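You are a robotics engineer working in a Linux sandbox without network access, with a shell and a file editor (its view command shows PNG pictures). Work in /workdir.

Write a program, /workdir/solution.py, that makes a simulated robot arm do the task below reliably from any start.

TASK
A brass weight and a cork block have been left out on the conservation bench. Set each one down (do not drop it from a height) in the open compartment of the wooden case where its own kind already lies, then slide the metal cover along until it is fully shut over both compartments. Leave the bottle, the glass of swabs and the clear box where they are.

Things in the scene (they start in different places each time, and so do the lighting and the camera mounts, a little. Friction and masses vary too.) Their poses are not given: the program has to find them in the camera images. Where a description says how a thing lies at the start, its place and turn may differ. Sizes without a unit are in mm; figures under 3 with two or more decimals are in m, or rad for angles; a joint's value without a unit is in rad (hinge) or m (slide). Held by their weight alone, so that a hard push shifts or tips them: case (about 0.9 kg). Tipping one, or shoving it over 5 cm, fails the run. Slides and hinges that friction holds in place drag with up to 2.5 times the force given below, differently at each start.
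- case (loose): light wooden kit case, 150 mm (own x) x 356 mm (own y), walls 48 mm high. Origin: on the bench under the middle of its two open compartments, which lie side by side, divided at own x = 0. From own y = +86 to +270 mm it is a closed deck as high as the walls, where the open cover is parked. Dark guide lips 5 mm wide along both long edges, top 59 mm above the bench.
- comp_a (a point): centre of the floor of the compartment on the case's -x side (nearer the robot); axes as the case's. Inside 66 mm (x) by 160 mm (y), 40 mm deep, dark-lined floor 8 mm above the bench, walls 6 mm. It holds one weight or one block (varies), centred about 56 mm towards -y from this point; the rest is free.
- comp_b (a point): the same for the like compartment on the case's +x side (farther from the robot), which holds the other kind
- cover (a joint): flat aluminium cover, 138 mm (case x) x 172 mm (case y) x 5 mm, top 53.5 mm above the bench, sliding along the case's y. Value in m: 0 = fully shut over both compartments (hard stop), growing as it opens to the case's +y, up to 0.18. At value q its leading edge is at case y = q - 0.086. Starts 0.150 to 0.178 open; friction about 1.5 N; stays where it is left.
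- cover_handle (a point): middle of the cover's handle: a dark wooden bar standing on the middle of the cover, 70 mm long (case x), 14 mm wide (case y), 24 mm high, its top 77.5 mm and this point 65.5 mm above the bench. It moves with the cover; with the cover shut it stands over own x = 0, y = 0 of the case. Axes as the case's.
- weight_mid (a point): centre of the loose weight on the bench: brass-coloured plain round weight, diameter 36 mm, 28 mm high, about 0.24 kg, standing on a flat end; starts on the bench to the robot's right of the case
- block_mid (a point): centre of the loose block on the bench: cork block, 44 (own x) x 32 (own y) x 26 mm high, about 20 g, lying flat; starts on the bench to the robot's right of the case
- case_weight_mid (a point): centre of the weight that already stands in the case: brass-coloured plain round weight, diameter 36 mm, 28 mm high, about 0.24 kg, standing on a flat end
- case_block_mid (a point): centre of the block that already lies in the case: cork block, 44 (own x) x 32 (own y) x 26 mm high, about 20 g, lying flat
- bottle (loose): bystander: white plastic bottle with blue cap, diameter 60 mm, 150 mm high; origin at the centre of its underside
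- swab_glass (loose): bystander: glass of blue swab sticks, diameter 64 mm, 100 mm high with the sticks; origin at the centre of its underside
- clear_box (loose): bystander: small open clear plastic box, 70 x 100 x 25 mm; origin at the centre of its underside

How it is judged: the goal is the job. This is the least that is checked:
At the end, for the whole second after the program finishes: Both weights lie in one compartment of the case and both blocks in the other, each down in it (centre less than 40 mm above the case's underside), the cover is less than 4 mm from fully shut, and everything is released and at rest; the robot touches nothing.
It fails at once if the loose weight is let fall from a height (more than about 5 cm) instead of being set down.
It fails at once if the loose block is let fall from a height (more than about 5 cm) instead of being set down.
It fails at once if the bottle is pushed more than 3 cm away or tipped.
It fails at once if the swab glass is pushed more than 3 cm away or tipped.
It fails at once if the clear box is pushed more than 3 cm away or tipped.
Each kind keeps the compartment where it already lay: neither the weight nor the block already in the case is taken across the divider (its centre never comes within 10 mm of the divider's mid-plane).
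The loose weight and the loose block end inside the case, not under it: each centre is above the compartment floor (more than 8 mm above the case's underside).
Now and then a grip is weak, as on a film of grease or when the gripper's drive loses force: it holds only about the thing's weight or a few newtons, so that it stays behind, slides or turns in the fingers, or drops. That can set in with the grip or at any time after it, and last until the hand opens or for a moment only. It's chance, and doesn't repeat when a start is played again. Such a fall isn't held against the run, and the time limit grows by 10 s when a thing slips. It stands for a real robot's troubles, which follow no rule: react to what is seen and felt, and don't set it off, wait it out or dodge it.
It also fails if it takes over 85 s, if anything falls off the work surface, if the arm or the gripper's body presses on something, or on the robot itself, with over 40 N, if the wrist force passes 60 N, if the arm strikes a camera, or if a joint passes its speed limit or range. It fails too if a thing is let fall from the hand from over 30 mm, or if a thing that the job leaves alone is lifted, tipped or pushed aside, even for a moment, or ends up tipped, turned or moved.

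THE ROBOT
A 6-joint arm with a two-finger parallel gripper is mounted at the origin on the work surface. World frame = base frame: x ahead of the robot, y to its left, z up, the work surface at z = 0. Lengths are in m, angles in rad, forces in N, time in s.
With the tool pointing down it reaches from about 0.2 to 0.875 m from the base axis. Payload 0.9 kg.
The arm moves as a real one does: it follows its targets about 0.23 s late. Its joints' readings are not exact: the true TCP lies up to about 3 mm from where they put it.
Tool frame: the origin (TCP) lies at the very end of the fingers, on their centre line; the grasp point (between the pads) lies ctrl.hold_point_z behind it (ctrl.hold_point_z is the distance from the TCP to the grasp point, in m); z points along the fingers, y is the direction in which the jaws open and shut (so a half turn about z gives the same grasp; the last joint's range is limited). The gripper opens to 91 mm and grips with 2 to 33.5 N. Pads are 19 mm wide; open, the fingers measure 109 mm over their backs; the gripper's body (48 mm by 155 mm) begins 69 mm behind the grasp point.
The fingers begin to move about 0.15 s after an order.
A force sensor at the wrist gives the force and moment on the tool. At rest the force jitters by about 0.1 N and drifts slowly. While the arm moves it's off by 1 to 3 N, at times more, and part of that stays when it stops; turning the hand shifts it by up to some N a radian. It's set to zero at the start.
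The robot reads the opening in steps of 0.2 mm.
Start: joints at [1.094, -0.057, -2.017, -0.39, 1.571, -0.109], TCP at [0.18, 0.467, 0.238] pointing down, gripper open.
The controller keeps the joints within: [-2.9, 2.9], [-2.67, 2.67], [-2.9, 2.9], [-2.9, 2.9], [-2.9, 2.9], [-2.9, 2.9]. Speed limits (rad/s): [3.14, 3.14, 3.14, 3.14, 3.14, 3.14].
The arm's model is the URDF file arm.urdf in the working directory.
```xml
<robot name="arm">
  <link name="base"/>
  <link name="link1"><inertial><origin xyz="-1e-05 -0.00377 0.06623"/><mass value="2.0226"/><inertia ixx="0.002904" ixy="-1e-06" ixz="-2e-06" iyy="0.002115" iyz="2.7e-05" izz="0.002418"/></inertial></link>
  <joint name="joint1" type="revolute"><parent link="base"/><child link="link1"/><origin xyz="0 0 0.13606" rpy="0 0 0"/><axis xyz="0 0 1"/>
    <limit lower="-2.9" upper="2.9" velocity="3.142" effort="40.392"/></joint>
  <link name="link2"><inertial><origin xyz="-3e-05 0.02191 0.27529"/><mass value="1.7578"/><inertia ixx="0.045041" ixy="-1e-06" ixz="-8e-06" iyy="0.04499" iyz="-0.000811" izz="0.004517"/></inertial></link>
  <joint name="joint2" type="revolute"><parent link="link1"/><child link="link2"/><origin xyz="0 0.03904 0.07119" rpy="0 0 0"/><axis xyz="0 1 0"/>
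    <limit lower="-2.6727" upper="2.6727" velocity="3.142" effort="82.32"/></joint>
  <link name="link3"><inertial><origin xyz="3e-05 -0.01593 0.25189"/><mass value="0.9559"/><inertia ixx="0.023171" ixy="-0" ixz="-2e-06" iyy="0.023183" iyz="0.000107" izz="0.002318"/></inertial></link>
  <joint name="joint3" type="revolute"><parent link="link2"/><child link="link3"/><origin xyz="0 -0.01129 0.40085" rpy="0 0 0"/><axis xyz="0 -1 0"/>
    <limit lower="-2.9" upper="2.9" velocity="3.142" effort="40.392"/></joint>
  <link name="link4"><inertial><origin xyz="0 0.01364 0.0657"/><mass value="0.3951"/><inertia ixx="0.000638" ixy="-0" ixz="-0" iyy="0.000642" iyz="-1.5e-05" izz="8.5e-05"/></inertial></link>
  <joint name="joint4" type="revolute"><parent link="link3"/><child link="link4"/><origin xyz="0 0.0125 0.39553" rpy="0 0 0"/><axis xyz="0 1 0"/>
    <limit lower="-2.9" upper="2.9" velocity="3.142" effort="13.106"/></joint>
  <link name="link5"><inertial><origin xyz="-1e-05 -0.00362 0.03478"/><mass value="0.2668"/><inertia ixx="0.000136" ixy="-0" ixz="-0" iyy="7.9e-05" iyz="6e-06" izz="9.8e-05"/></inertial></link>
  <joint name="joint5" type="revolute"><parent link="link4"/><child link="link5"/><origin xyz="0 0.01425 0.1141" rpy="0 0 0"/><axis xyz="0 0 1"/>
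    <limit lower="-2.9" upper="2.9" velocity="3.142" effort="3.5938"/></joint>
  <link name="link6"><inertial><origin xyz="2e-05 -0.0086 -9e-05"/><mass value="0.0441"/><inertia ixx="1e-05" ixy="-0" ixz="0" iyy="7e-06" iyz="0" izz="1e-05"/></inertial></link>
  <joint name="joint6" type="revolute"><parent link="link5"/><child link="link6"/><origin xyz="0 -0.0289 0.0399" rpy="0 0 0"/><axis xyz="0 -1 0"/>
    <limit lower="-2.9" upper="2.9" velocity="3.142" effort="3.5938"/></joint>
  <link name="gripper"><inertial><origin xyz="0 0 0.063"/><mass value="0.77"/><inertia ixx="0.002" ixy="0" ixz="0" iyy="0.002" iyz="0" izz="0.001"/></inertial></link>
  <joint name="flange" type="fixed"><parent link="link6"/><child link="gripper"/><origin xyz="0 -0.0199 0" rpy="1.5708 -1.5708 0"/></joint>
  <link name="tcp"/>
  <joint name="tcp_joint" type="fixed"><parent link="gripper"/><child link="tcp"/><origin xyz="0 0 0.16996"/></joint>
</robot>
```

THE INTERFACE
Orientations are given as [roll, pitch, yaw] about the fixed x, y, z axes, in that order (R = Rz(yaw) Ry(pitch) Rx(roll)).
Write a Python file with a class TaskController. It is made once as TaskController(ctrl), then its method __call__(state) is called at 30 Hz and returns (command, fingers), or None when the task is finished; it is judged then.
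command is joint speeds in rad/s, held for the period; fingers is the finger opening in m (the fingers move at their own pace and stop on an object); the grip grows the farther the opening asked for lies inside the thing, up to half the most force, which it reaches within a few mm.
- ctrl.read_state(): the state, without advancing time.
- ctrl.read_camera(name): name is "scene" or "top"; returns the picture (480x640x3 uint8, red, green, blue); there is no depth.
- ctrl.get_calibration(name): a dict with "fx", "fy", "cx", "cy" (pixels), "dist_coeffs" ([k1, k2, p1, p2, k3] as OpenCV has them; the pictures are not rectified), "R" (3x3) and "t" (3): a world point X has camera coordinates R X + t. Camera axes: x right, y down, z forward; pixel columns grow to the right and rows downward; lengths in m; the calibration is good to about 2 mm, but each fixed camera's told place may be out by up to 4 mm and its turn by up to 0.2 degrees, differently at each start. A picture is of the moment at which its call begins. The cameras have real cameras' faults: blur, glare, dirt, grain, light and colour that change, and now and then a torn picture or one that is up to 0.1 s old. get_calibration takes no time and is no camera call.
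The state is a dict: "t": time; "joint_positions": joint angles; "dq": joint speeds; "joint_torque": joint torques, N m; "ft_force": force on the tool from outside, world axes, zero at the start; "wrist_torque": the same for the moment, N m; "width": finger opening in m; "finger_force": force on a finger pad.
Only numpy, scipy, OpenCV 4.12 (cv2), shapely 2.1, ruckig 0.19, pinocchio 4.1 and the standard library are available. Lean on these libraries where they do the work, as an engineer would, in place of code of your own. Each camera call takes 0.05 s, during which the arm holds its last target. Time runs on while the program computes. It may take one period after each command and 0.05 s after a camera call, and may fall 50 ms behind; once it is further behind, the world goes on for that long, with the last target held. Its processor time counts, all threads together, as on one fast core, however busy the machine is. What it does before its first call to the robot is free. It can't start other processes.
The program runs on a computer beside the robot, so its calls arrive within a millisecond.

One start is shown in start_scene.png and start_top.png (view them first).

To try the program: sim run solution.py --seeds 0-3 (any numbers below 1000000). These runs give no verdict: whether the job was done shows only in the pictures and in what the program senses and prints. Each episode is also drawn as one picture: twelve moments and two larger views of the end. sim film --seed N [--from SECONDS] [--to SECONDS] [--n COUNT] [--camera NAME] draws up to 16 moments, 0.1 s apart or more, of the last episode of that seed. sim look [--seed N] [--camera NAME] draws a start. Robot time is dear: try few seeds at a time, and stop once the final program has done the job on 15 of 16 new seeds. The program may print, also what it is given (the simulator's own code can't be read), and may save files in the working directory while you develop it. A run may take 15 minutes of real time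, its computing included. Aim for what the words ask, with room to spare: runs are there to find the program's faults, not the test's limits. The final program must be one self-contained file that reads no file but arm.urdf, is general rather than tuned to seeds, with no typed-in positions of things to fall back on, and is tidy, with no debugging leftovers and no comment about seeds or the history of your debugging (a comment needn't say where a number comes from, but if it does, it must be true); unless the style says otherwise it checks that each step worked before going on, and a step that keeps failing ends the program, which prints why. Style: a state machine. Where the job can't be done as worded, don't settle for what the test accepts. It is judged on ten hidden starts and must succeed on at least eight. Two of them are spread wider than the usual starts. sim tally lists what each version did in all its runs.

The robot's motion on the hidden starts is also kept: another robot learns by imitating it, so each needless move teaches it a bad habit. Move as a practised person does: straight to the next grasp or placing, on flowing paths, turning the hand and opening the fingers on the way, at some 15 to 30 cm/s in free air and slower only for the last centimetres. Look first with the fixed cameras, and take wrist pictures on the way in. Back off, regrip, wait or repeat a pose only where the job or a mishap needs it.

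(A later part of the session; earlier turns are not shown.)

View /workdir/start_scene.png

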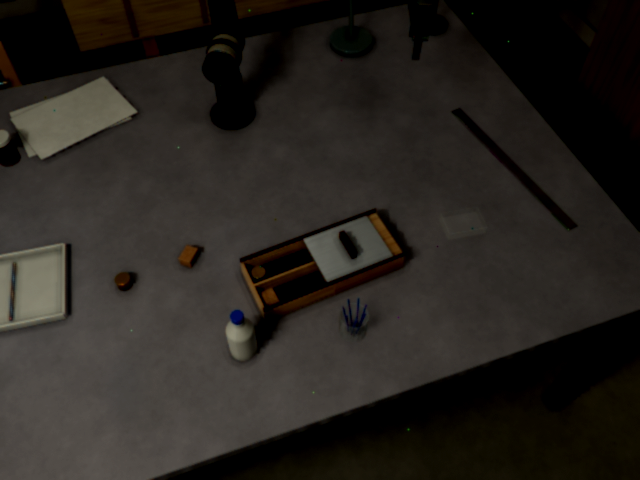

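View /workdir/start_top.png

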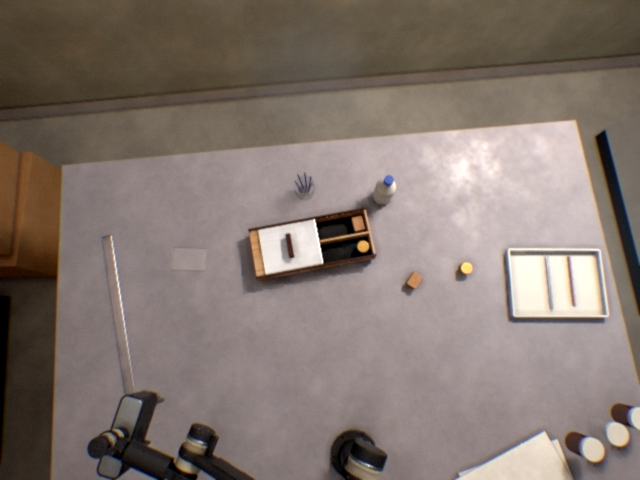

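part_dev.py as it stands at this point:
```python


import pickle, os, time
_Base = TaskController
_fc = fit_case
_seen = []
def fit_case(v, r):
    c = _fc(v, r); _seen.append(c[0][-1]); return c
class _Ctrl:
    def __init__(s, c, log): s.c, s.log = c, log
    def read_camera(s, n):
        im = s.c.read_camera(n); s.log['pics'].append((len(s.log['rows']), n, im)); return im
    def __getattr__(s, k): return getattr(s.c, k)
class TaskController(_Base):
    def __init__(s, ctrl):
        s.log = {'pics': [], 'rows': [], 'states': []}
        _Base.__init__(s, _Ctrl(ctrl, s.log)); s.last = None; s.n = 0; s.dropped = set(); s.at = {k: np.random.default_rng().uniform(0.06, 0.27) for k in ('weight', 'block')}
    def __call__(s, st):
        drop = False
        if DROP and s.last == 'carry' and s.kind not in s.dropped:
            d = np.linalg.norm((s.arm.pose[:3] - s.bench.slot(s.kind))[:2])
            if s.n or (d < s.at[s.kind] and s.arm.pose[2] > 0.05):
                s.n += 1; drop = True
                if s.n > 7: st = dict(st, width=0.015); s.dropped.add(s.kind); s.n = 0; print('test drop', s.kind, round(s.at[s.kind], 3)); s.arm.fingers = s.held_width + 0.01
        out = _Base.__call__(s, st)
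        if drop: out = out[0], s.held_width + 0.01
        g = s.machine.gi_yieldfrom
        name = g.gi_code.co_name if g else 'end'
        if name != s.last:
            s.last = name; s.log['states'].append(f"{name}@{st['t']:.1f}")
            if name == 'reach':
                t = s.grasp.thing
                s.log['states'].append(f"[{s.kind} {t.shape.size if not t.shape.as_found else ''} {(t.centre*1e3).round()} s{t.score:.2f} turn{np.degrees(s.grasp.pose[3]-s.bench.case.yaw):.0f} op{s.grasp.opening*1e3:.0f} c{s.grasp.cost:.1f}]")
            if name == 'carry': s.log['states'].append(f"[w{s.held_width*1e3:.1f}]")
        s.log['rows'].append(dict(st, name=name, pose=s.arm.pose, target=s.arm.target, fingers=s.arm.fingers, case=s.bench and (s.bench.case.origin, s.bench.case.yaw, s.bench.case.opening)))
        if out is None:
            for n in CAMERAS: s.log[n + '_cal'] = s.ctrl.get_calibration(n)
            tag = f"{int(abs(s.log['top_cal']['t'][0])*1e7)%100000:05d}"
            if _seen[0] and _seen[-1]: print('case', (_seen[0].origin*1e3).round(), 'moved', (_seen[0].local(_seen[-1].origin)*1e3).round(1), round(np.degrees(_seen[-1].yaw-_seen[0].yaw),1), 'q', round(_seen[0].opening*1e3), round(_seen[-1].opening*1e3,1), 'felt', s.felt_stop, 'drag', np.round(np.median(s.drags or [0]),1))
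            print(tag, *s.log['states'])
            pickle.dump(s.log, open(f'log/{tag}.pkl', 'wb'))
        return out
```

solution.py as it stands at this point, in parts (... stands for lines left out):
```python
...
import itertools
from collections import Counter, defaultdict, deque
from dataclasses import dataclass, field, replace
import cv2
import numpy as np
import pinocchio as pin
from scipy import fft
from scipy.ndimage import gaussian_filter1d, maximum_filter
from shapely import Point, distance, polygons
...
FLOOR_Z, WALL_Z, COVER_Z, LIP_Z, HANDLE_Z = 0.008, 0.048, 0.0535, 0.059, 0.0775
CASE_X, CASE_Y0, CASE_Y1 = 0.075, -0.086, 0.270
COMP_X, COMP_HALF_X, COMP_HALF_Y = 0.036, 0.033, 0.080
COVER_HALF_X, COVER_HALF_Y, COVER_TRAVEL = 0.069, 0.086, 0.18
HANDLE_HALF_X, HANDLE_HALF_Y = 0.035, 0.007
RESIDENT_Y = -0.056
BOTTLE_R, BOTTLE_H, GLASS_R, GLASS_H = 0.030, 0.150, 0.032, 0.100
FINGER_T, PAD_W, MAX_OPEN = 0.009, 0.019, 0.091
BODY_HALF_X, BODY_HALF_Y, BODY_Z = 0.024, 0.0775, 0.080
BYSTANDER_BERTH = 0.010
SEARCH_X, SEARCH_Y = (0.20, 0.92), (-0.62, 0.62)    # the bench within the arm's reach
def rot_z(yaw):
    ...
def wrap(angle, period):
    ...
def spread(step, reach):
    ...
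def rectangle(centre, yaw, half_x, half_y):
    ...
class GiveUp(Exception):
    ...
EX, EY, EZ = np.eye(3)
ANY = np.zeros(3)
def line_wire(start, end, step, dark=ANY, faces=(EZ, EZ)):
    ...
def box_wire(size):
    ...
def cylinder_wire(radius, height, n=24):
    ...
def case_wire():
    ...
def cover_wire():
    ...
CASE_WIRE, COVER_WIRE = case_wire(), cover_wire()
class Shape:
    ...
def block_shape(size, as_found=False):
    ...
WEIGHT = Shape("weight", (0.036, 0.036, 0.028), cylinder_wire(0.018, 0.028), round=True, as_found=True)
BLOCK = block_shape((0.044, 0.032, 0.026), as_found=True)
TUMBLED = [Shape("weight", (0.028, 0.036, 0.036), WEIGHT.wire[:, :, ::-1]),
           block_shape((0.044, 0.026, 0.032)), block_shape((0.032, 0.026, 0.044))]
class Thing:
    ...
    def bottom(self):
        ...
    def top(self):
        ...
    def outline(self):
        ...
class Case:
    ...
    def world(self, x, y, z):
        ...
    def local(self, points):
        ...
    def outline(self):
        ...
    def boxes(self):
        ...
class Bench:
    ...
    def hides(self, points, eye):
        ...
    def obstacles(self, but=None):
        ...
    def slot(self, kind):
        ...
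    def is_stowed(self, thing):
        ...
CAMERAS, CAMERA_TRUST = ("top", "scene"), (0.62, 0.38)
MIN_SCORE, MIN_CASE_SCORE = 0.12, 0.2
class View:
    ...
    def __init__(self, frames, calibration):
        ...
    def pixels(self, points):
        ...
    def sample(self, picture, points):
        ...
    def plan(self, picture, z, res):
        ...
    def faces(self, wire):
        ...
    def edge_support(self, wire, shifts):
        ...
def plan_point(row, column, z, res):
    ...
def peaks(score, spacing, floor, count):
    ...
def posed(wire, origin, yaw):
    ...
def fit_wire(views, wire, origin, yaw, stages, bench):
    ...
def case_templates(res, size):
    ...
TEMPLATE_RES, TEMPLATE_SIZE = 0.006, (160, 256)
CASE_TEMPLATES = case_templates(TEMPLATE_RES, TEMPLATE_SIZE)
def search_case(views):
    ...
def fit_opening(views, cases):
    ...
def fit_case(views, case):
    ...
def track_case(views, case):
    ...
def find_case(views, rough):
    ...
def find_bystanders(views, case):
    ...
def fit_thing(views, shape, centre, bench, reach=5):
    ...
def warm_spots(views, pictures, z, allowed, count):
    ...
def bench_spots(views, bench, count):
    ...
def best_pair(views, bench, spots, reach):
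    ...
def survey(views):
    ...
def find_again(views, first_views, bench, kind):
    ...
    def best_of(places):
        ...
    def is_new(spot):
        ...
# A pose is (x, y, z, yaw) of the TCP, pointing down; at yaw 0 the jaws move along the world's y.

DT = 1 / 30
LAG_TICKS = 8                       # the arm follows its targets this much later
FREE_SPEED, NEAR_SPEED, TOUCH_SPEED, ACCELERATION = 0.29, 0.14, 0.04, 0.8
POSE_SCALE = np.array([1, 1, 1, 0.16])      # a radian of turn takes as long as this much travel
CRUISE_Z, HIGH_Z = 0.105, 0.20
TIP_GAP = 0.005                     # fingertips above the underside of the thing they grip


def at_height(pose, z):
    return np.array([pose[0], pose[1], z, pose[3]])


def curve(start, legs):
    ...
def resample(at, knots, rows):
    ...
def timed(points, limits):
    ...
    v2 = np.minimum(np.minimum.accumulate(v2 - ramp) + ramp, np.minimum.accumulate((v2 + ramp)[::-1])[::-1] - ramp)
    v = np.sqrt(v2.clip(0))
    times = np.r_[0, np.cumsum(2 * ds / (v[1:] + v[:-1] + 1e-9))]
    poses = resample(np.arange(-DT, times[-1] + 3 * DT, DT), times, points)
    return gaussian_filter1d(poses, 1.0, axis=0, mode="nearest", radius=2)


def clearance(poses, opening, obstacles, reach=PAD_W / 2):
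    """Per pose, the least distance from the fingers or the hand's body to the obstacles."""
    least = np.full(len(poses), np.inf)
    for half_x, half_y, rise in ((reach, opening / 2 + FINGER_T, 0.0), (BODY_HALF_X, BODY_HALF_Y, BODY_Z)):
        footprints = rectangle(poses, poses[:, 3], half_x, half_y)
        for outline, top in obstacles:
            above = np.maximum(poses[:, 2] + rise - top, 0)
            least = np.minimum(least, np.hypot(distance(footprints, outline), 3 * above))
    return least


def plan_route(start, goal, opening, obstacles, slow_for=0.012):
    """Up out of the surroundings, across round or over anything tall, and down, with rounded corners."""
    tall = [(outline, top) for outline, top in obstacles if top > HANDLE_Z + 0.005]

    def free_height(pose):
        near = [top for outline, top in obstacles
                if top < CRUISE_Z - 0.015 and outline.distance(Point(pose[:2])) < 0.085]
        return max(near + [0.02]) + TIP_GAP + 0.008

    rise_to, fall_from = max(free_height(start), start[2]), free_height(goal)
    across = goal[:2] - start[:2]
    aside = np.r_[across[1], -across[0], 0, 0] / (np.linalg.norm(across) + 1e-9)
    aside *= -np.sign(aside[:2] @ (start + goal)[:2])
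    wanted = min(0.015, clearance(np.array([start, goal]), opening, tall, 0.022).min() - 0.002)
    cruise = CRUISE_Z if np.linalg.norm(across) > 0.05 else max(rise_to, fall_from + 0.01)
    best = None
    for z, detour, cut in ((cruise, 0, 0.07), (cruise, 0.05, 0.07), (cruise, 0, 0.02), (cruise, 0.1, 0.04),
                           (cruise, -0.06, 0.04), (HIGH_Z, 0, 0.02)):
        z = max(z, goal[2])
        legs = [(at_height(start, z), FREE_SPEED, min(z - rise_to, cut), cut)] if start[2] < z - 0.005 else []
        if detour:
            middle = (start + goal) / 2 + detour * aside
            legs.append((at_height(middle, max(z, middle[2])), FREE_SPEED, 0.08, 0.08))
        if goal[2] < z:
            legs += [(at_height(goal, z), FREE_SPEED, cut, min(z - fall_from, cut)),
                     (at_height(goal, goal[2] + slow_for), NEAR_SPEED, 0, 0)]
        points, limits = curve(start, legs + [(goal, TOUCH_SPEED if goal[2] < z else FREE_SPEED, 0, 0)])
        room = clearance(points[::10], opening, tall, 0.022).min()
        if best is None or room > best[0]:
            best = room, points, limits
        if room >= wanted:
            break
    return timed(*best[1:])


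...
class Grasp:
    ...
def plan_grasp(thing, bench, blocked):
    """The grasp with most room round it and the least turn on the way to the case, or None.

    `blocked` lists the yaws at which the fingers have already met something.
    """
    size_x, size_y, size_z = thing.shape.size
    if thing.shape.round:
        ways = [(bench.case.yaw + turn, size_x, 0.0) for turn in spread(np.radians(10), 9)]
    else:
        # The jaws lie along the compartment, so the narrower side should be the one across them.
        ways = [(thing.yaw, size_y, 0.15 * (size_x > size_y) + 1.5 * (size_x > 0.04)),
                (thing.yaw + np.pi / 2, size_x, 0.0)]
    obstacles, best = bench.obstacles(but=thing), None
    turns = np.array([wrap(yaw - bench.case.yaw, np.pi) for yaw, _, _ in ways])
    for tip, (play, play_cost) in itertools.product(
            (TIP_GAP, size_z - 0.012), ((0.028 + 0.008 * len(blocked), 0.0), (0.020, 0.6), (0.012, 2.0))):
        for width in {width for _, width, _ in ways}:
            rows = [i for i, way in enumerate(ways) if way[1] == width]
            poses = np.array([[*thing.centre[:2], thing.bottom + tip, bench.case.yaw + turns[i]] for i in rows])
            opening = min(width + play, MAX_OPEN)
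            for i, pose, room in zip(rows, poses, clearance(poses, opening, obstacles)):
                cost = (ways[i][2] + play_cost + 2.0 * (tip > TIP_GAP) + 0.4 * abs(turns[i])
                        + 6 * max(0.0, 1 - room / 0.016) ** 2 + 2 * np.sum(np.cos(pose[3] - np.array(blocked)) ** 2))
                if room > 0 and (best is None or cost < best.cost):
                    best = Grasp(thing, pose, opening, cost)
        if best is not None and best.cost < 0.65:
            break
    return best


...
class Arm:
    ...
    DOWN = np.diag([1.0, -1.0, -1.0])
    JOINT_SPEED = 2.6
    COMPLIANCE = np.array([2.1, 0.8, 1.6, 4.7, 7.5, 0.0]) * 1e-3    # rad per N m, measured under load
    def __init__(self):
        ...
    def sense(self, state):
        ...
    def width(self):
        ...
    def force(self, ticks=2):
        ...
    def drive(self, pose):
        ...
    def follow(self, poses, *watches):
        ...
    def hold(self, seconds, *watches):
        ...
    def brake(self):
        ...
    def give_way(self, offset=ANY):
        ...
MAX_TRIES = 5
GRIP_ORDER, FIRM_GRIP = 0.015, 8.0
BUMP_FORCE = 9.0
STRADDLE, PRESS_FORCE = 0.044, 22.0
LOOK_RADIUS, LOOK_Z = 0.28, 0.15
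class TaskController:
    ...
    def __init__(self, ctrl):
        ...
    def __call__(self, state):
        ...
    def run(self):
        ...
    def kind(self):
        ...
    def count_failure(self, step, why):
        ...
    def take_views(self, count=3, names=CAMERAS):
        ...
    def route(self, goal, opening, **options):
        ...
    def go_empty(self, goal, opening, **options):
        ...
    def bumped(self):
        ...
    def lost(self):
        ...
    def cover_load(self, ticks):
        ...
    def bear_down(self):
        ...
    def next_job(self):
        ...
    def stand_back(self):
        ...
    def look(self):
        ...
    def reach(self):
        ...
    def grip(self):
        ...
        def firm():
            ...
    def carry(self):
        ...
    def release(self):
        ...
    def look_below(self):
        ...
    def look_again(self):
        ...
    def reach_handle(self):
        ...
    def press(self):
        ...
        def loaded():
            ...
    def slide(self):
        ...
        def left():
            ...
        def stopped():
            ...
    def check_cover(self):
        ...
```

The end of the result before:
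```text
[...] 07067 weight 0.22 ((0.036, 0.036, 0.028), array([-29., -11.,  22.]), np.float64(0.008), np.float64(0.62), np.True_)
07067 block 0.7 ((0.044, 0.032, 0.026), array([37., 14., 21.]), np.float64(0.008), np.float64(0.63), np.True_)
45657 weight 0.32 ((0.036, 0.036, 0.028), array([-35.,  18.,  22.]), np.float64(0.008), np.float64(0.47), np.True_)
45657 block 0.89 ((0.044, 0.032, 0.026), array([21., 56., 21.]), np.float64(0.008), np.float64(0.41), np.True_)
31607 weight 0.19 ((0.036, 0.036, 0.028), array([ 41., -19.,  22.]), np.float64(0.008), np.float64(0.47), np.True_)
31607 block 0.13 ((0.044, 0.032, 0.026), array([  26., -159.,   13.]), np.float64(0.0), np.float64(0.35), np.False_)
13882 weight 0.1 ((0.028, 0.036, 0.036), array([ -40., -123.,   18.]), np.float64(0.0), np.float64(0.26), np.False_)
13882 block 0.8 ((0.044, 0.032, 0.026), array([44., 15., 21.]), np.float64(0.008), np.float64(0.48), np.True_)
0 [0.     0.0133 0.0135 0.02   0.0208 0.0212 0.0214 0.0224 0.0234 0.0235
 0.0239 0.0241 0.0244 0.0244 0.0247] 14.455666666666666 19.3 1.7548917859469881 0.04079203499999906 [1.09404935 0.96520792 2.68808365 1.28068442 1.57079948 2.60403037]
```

```bash
cd /workdir; python3 - <<'E'
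s=open('part_control.py').read()
s=s.replace("    wanted = min(0.015, clearance(np.array([start, goal]), opening, tall, 0.022).min() - 0.002)\n","    wanted = np.clip(clearance(np.array([start, goal]), opening, tall).min() - 0.002, 0.003, 0.018)\n")
s=s.replace("room = clearance(points[::10], opening, tall, 0.022).min()","room = clearance(points[::8], opening, tall).min()")
s=s.replace("def clearance(poses, opening, obstacles, reach=PAD_W / 2):","def clearance(poses, opening, obstacles):").replace("((reach, opening / 2","((PAD_W / 2, opening / 2")
s=s.replace('''for yaw, _, _ in ways])
''','''for yaw, _, _ in ways])
    wrist = bench.case.yaw + turns - np.arctan2(thing.centre[1], thing.centre[0])
    turns -= np.pi * np.sign(wrist) * (np.abs(wrist) > WRIST_RANGE)
''').replace("TIP_GAP = 0.005 ","WRIST_RANGE = 2.6\nTIP_GAP = 0.005 ")
open('part_control.py','w').write(s)
s=open('part_dev.py').read()
s=s.replace('''        drop = False
''','''        drop = False
        if FAULT and s.bench and s.grasp:
            if s.kind == 'weight' and s.last == 'grip' and 'a' not in s.dropped: s.dropped.add('a'); s.slot_shift = s.bench.sides['weight'] * FAULT
''').replace("_seen = []","""_seen = []
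_pg = plan_grasp
def plan_grasp(t, b, bl):
    g = _pg(t, b, bl)
    if FAULT and g and t.shape.kind == 'block' and not bl: g.pose[:3] += rot_z(g.pose[3])[:, 1] * 0.025
    return g""")
open('part_dev.py','w').write(s)
E
cat > build.sh <<'E'
cat part_vision.py part_control.py > solution.py; (cat solution.py; echo "DROP=False"; echo "FAULT=0"; cat part_dev.py) > dev.py; sed 's/^DROP=False/DROP=True/' dev.py > drop.py; sed 's/^FAULT=0/FAULT=0.019/' dev.py > fault.py
E
sh build.sh; OMP_NUM_THREADS=1 python3 t7.py; sim run fault.py --seeds 12-13 | grep -v drawn; sim run drop.py --seeds 6,7,14,15 | grep -v drawn
```

```text
0 [0.0101 0.0133 0.0135 0.02   0.0208 0.0212 0.0214 0.0234 0.0234 0.0239
 0.0241 0.0244 0.0244 0.0244 0.0244] 14.41277777777778 18.46666666666667 1.7548917859469881 0.06148881800000083 [1.09404935 0.96520792 2.68808365 1.28068442 1.57079948 2.60403037]
seed 12: ran (29.64 s, 0.49 s of it while the program computed)
  peaks (forces smoothed over 0.04 s; joint_speed as a share of its limit): {'wrist_N': 22.36, 'joint_speed': 0.44}
  printed:
    12.1 s, picking the block: the hand met something on the way.
    18.1 s, carrying the block: it slipped from the fingers.
    Done: both things are in the case and the cover is shut.
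    case [653.  69.   0.] moved [-1.4 -2.4  0. ] -0.7 q 157 0.5 felt True drag 2.6
    73957 reach@0.0 [weight  [ 554. -436.   14.] s0.31 turn0 op64 c0.0] grip@5.0 carry@5.5 [w35.4] release@9.0 reach@9.2 [block  [ 482. -272.   13.] s0.35 turn79 op72 c0.6] look_again@12.1 reach@13.9 [block  [ 484. -273.   13.] s0.34 turn-10 op68 c1.7] grip@16.9 carry@17.4 [w31.8] look_below@18.1 reach@18.2 [block  [ 484. -271.   13.] s0.34 turn-10 op68 c1.7] grip@19.4 carry@19.9 [w31.8] release@23.1 reach_handle@23.3 press@25.1 slide@25.4 check_cover@27.3 end@28.1
seed 13: ran (26.02 s, 0.27 s of it while the program computed)
  peaks (forces smoothed over 0.04 s; joint_speed as a share of its limit): {'wrist_N': 24.47, 'joint_speed': 0.31}
  printed:
    7.0 s, placing the weight: it met something 54 mm up.
    11.1 s, picking the block: the hand met something on the way.
    Done: both things are in the case and the cover is shut.
    case [561. -47.   0.] moved [ 0.9 -0.8  0. ] 0.3 q 151 -0.5 felt True drag 1.9
    95007 reach@0.0 [weight  [ 498. -299.   14.] s0.43 turn0 op64 c0.0] grip@4.5 carry@5.0 [w35.4] release@8.6 reach@8.8 [block  [ 661. -266.   13.] s0.34 turn-11 op60 c1.7] look_again@11.1 reach@13.6 [block  [ 664. -268.   13.] s0.35 turn-13 op68 c3.7] grip@16.6 carry@17.1 [w31.8] release@19.6 reach_handle@19.8 press@21.6 slide@21.9 check_cover@23.7 end@24.6
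2 run
seed 6: ran (52.23 s, 2.21 s of it while the program computed)
  peaks (forces smoothed over 0.04 s; joint_speed as a share of its limit): {'wrist_N': 22.29, 'joint_speed': 0.47}
  printed:
    test drop weight 0.212
    6.7 s, carrying the weight: it slipped from the fingers.
    test drop block 0.064
    18.7 s, carrying the block: it slipped from the fingers.
    25.3 s, picking the block: the grip was 15 mm wide at 0 N.
    33.1 s, picking the block: the grip was 15 mm wide at 0 N.
    40.8 s, picking the block: the grip was 15 mm wide at 0 N.
    Done: both things are in the case and the cover is shut.
    case [511.  47.   0.] moved [4.7 1.  0. ] 0.0 q 177 -0.0 felt True drag 2.7
    29551 reach@0.0 [weight  [ 521. -263.   14.] s0.54 turn0 op64 c0.0] grip@4.6 carry@5.1 [w35.6] look_again@6.7 reach@8.1 [weight  [482. -99.  14.] s0.54 turn0 op64 c0.0] grip@10.9 carry@11.4 [w35.6] release@13.7 reach@13.9 [block  [ 516. -170.   13.] s0.34 turn56 op72 c0.4] grip@16.4 carry@16.8 [w43.7] look_again@18.7 reach@20.4 [block  [ 554. -557.   13.] s0.21 turn0 op72 c0.0] grip@24.4 look_again@25.8 reach@28.6 [block  [ 553. -578.   13.] s0.20 turn-2 op72 c0.0] grip@32.2 look_again@33.7 reach@36.5 [block  [ 555. -558.   13.] s0.20 turn-1 op72 c0.0] grip@39.9 look_again@41.3 reach_handle@44.1 press@47.5 slide@47.9 check_cover@49.8 end@50.7
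seed 7: ran (31.53 s, 1.42 s of it while the program computed)
  peaks (forces smoothed over 0.04 s; joint_speed as a share of its limit): {'wrist_N': 24.93, 'joint_speed': 0.52}
  printed:
    test drop weight 0.211
    6.1 s, carrying the weight: it slipped from the fingers.
    12.3 s, carrying the weight: it slipped from the fingers.
    test drop block 0.102
    21.6 s, carrying the block: it slipped from the fingers.
    Done: both things are in the case and the cover is shut.
    case [630. -85.   0.] moved [ 2.9 -0.7  0. ] 0.7 q 157 -2.0 felt True drag 4.2
    39856 reach@0.0 [weight  [ 580. -241.   14.] s0.47 turn0 op64 c0.0] grip@4.6 carry@5.1 [w35.4] look_again@6.1 reach@8.0 [weight  [ 583. -225.   14.] s0.47 turn0 op64 c0.0] grip@11.1 carry@11.6 [w35.4] look_below@12.3 reach@12.4 [weight  [ 583. -224.   14.] s0.47 turn0 op64 c0.0] grip@13.6 carry@14.0 [w35.4] release@16.3 reach@16.5 [block  [ 457. -270.   13.] s0.36 turn83 op72 c0.6] grip@19.1 carry@19.6 [w43.7] look_again@21.6 reach_handle@23.7 press@26.9 slide@27.2 check_cover@29.2 end@30.0
seed 14: ran (26.75 s, 1.55 s of it while the program computed)
  peaks (forces smoothed over 0.04 s; joint_speed as a share of its limit): {'wrist_N': 3.74, 'joint_speed': 0.31}
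  printed:
    test drop weight 0.116
    7.5 s, carrying the weight: it slipped from the fingers.
    test drop block 0.146
    15.0 s, carrying the block: it slipped from the fingers.
    21.6 s, picking the block: the grip was 15 mm wide at 0 N.
    Stopped: the fingers have no room round the block.
    case [626.  17.   0.] moved [-0.4  0.1  0. ] -0.0 q 167 167.5 felt False drag 0.0
    17334 reach@0.0 [weight  [ 509. -346.   14.] s0.50 turn0 op64 c0.0] grip@4.8 carry@5.3 [w35.4] look_again@7.5 reach@9.6 [block  [ 519. -229.   13.] s0.34 turn-90 op72 c0.6] grip@12.7 carry@13.2 [w43.7] look_again@15.0 reach@16.7 [block  [244. 614.  13.] s0.20 turn90 op72 c0.6] grip@20.7 look_again@22.1 end@24.5
seed 15: ran (44.75 s, 2.42 s of it while the program computed)
  peaks (forces smoothed over 0.04 s; joint_speed as a share of its limit): {'wrist_N': 3.01, 'joint_speed': 0.33}
  printed:
    test drop weight 0.089
    7.8 s, carrying the weight: it slipped from the fingers.
    test drop block 0.154
    15.0 s, carrying the block: it slipped from the fingers.
    20.4 s, picking the weight: the grip was 15 mm wide at 0 N.
    26.1 s, picking the weight: the grip was 15 mm wide at 0 N.
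    31.8 s, picking the weight: the grip was 15 mm wide at 0 N.
    37.6 s, picking the weight: the grip was 15 mm wide at 0 N.
    Stopped: picking the weight failed 5 times, last because the grip was 15 mm wide at 0 N.
    case [608. 106.   0.] moved [-0.2  0.6  0. ] -0.3 q 164 164.0 felt False drag 0.0
    63158 reach@0.0 [weight  [ 385. -326.   14.] s0.50 turn0 op64 c0.0] grip@4.8 carry@5.2 [w35.4] look_again@7.8 reach@9.6 [block  [ 559. -149.   13.] s0.41 turn-76 op72 c0.5] grip@12.7 carry@13.2 [w43.7] look_again@15.0 reach@16.9 [weight  [555.  61.  50.] s0.54 turn0 op64 c2.4] grip@19.6 look_again@21.0 reach@22.8 [weight  [556.  61.  50.] s0.54 turn0 op64 c2.4] grip@25.2 look_again@26.7 reach@28.5 [weight  [556.  61.  50.] s0.54 turn0 op64 c2.4] grip@30.9 look_again@32.4 reach@34.2 [weight  [556.  61.  50.] s0.54 turn0 op64 c2.4] grip@36.7 look_again@38.1 reach@39.9 [weight  [556.  61.  50.] s0.54 turn0 op64 c2.4] grip@42.5 end@43.4
4 run
```

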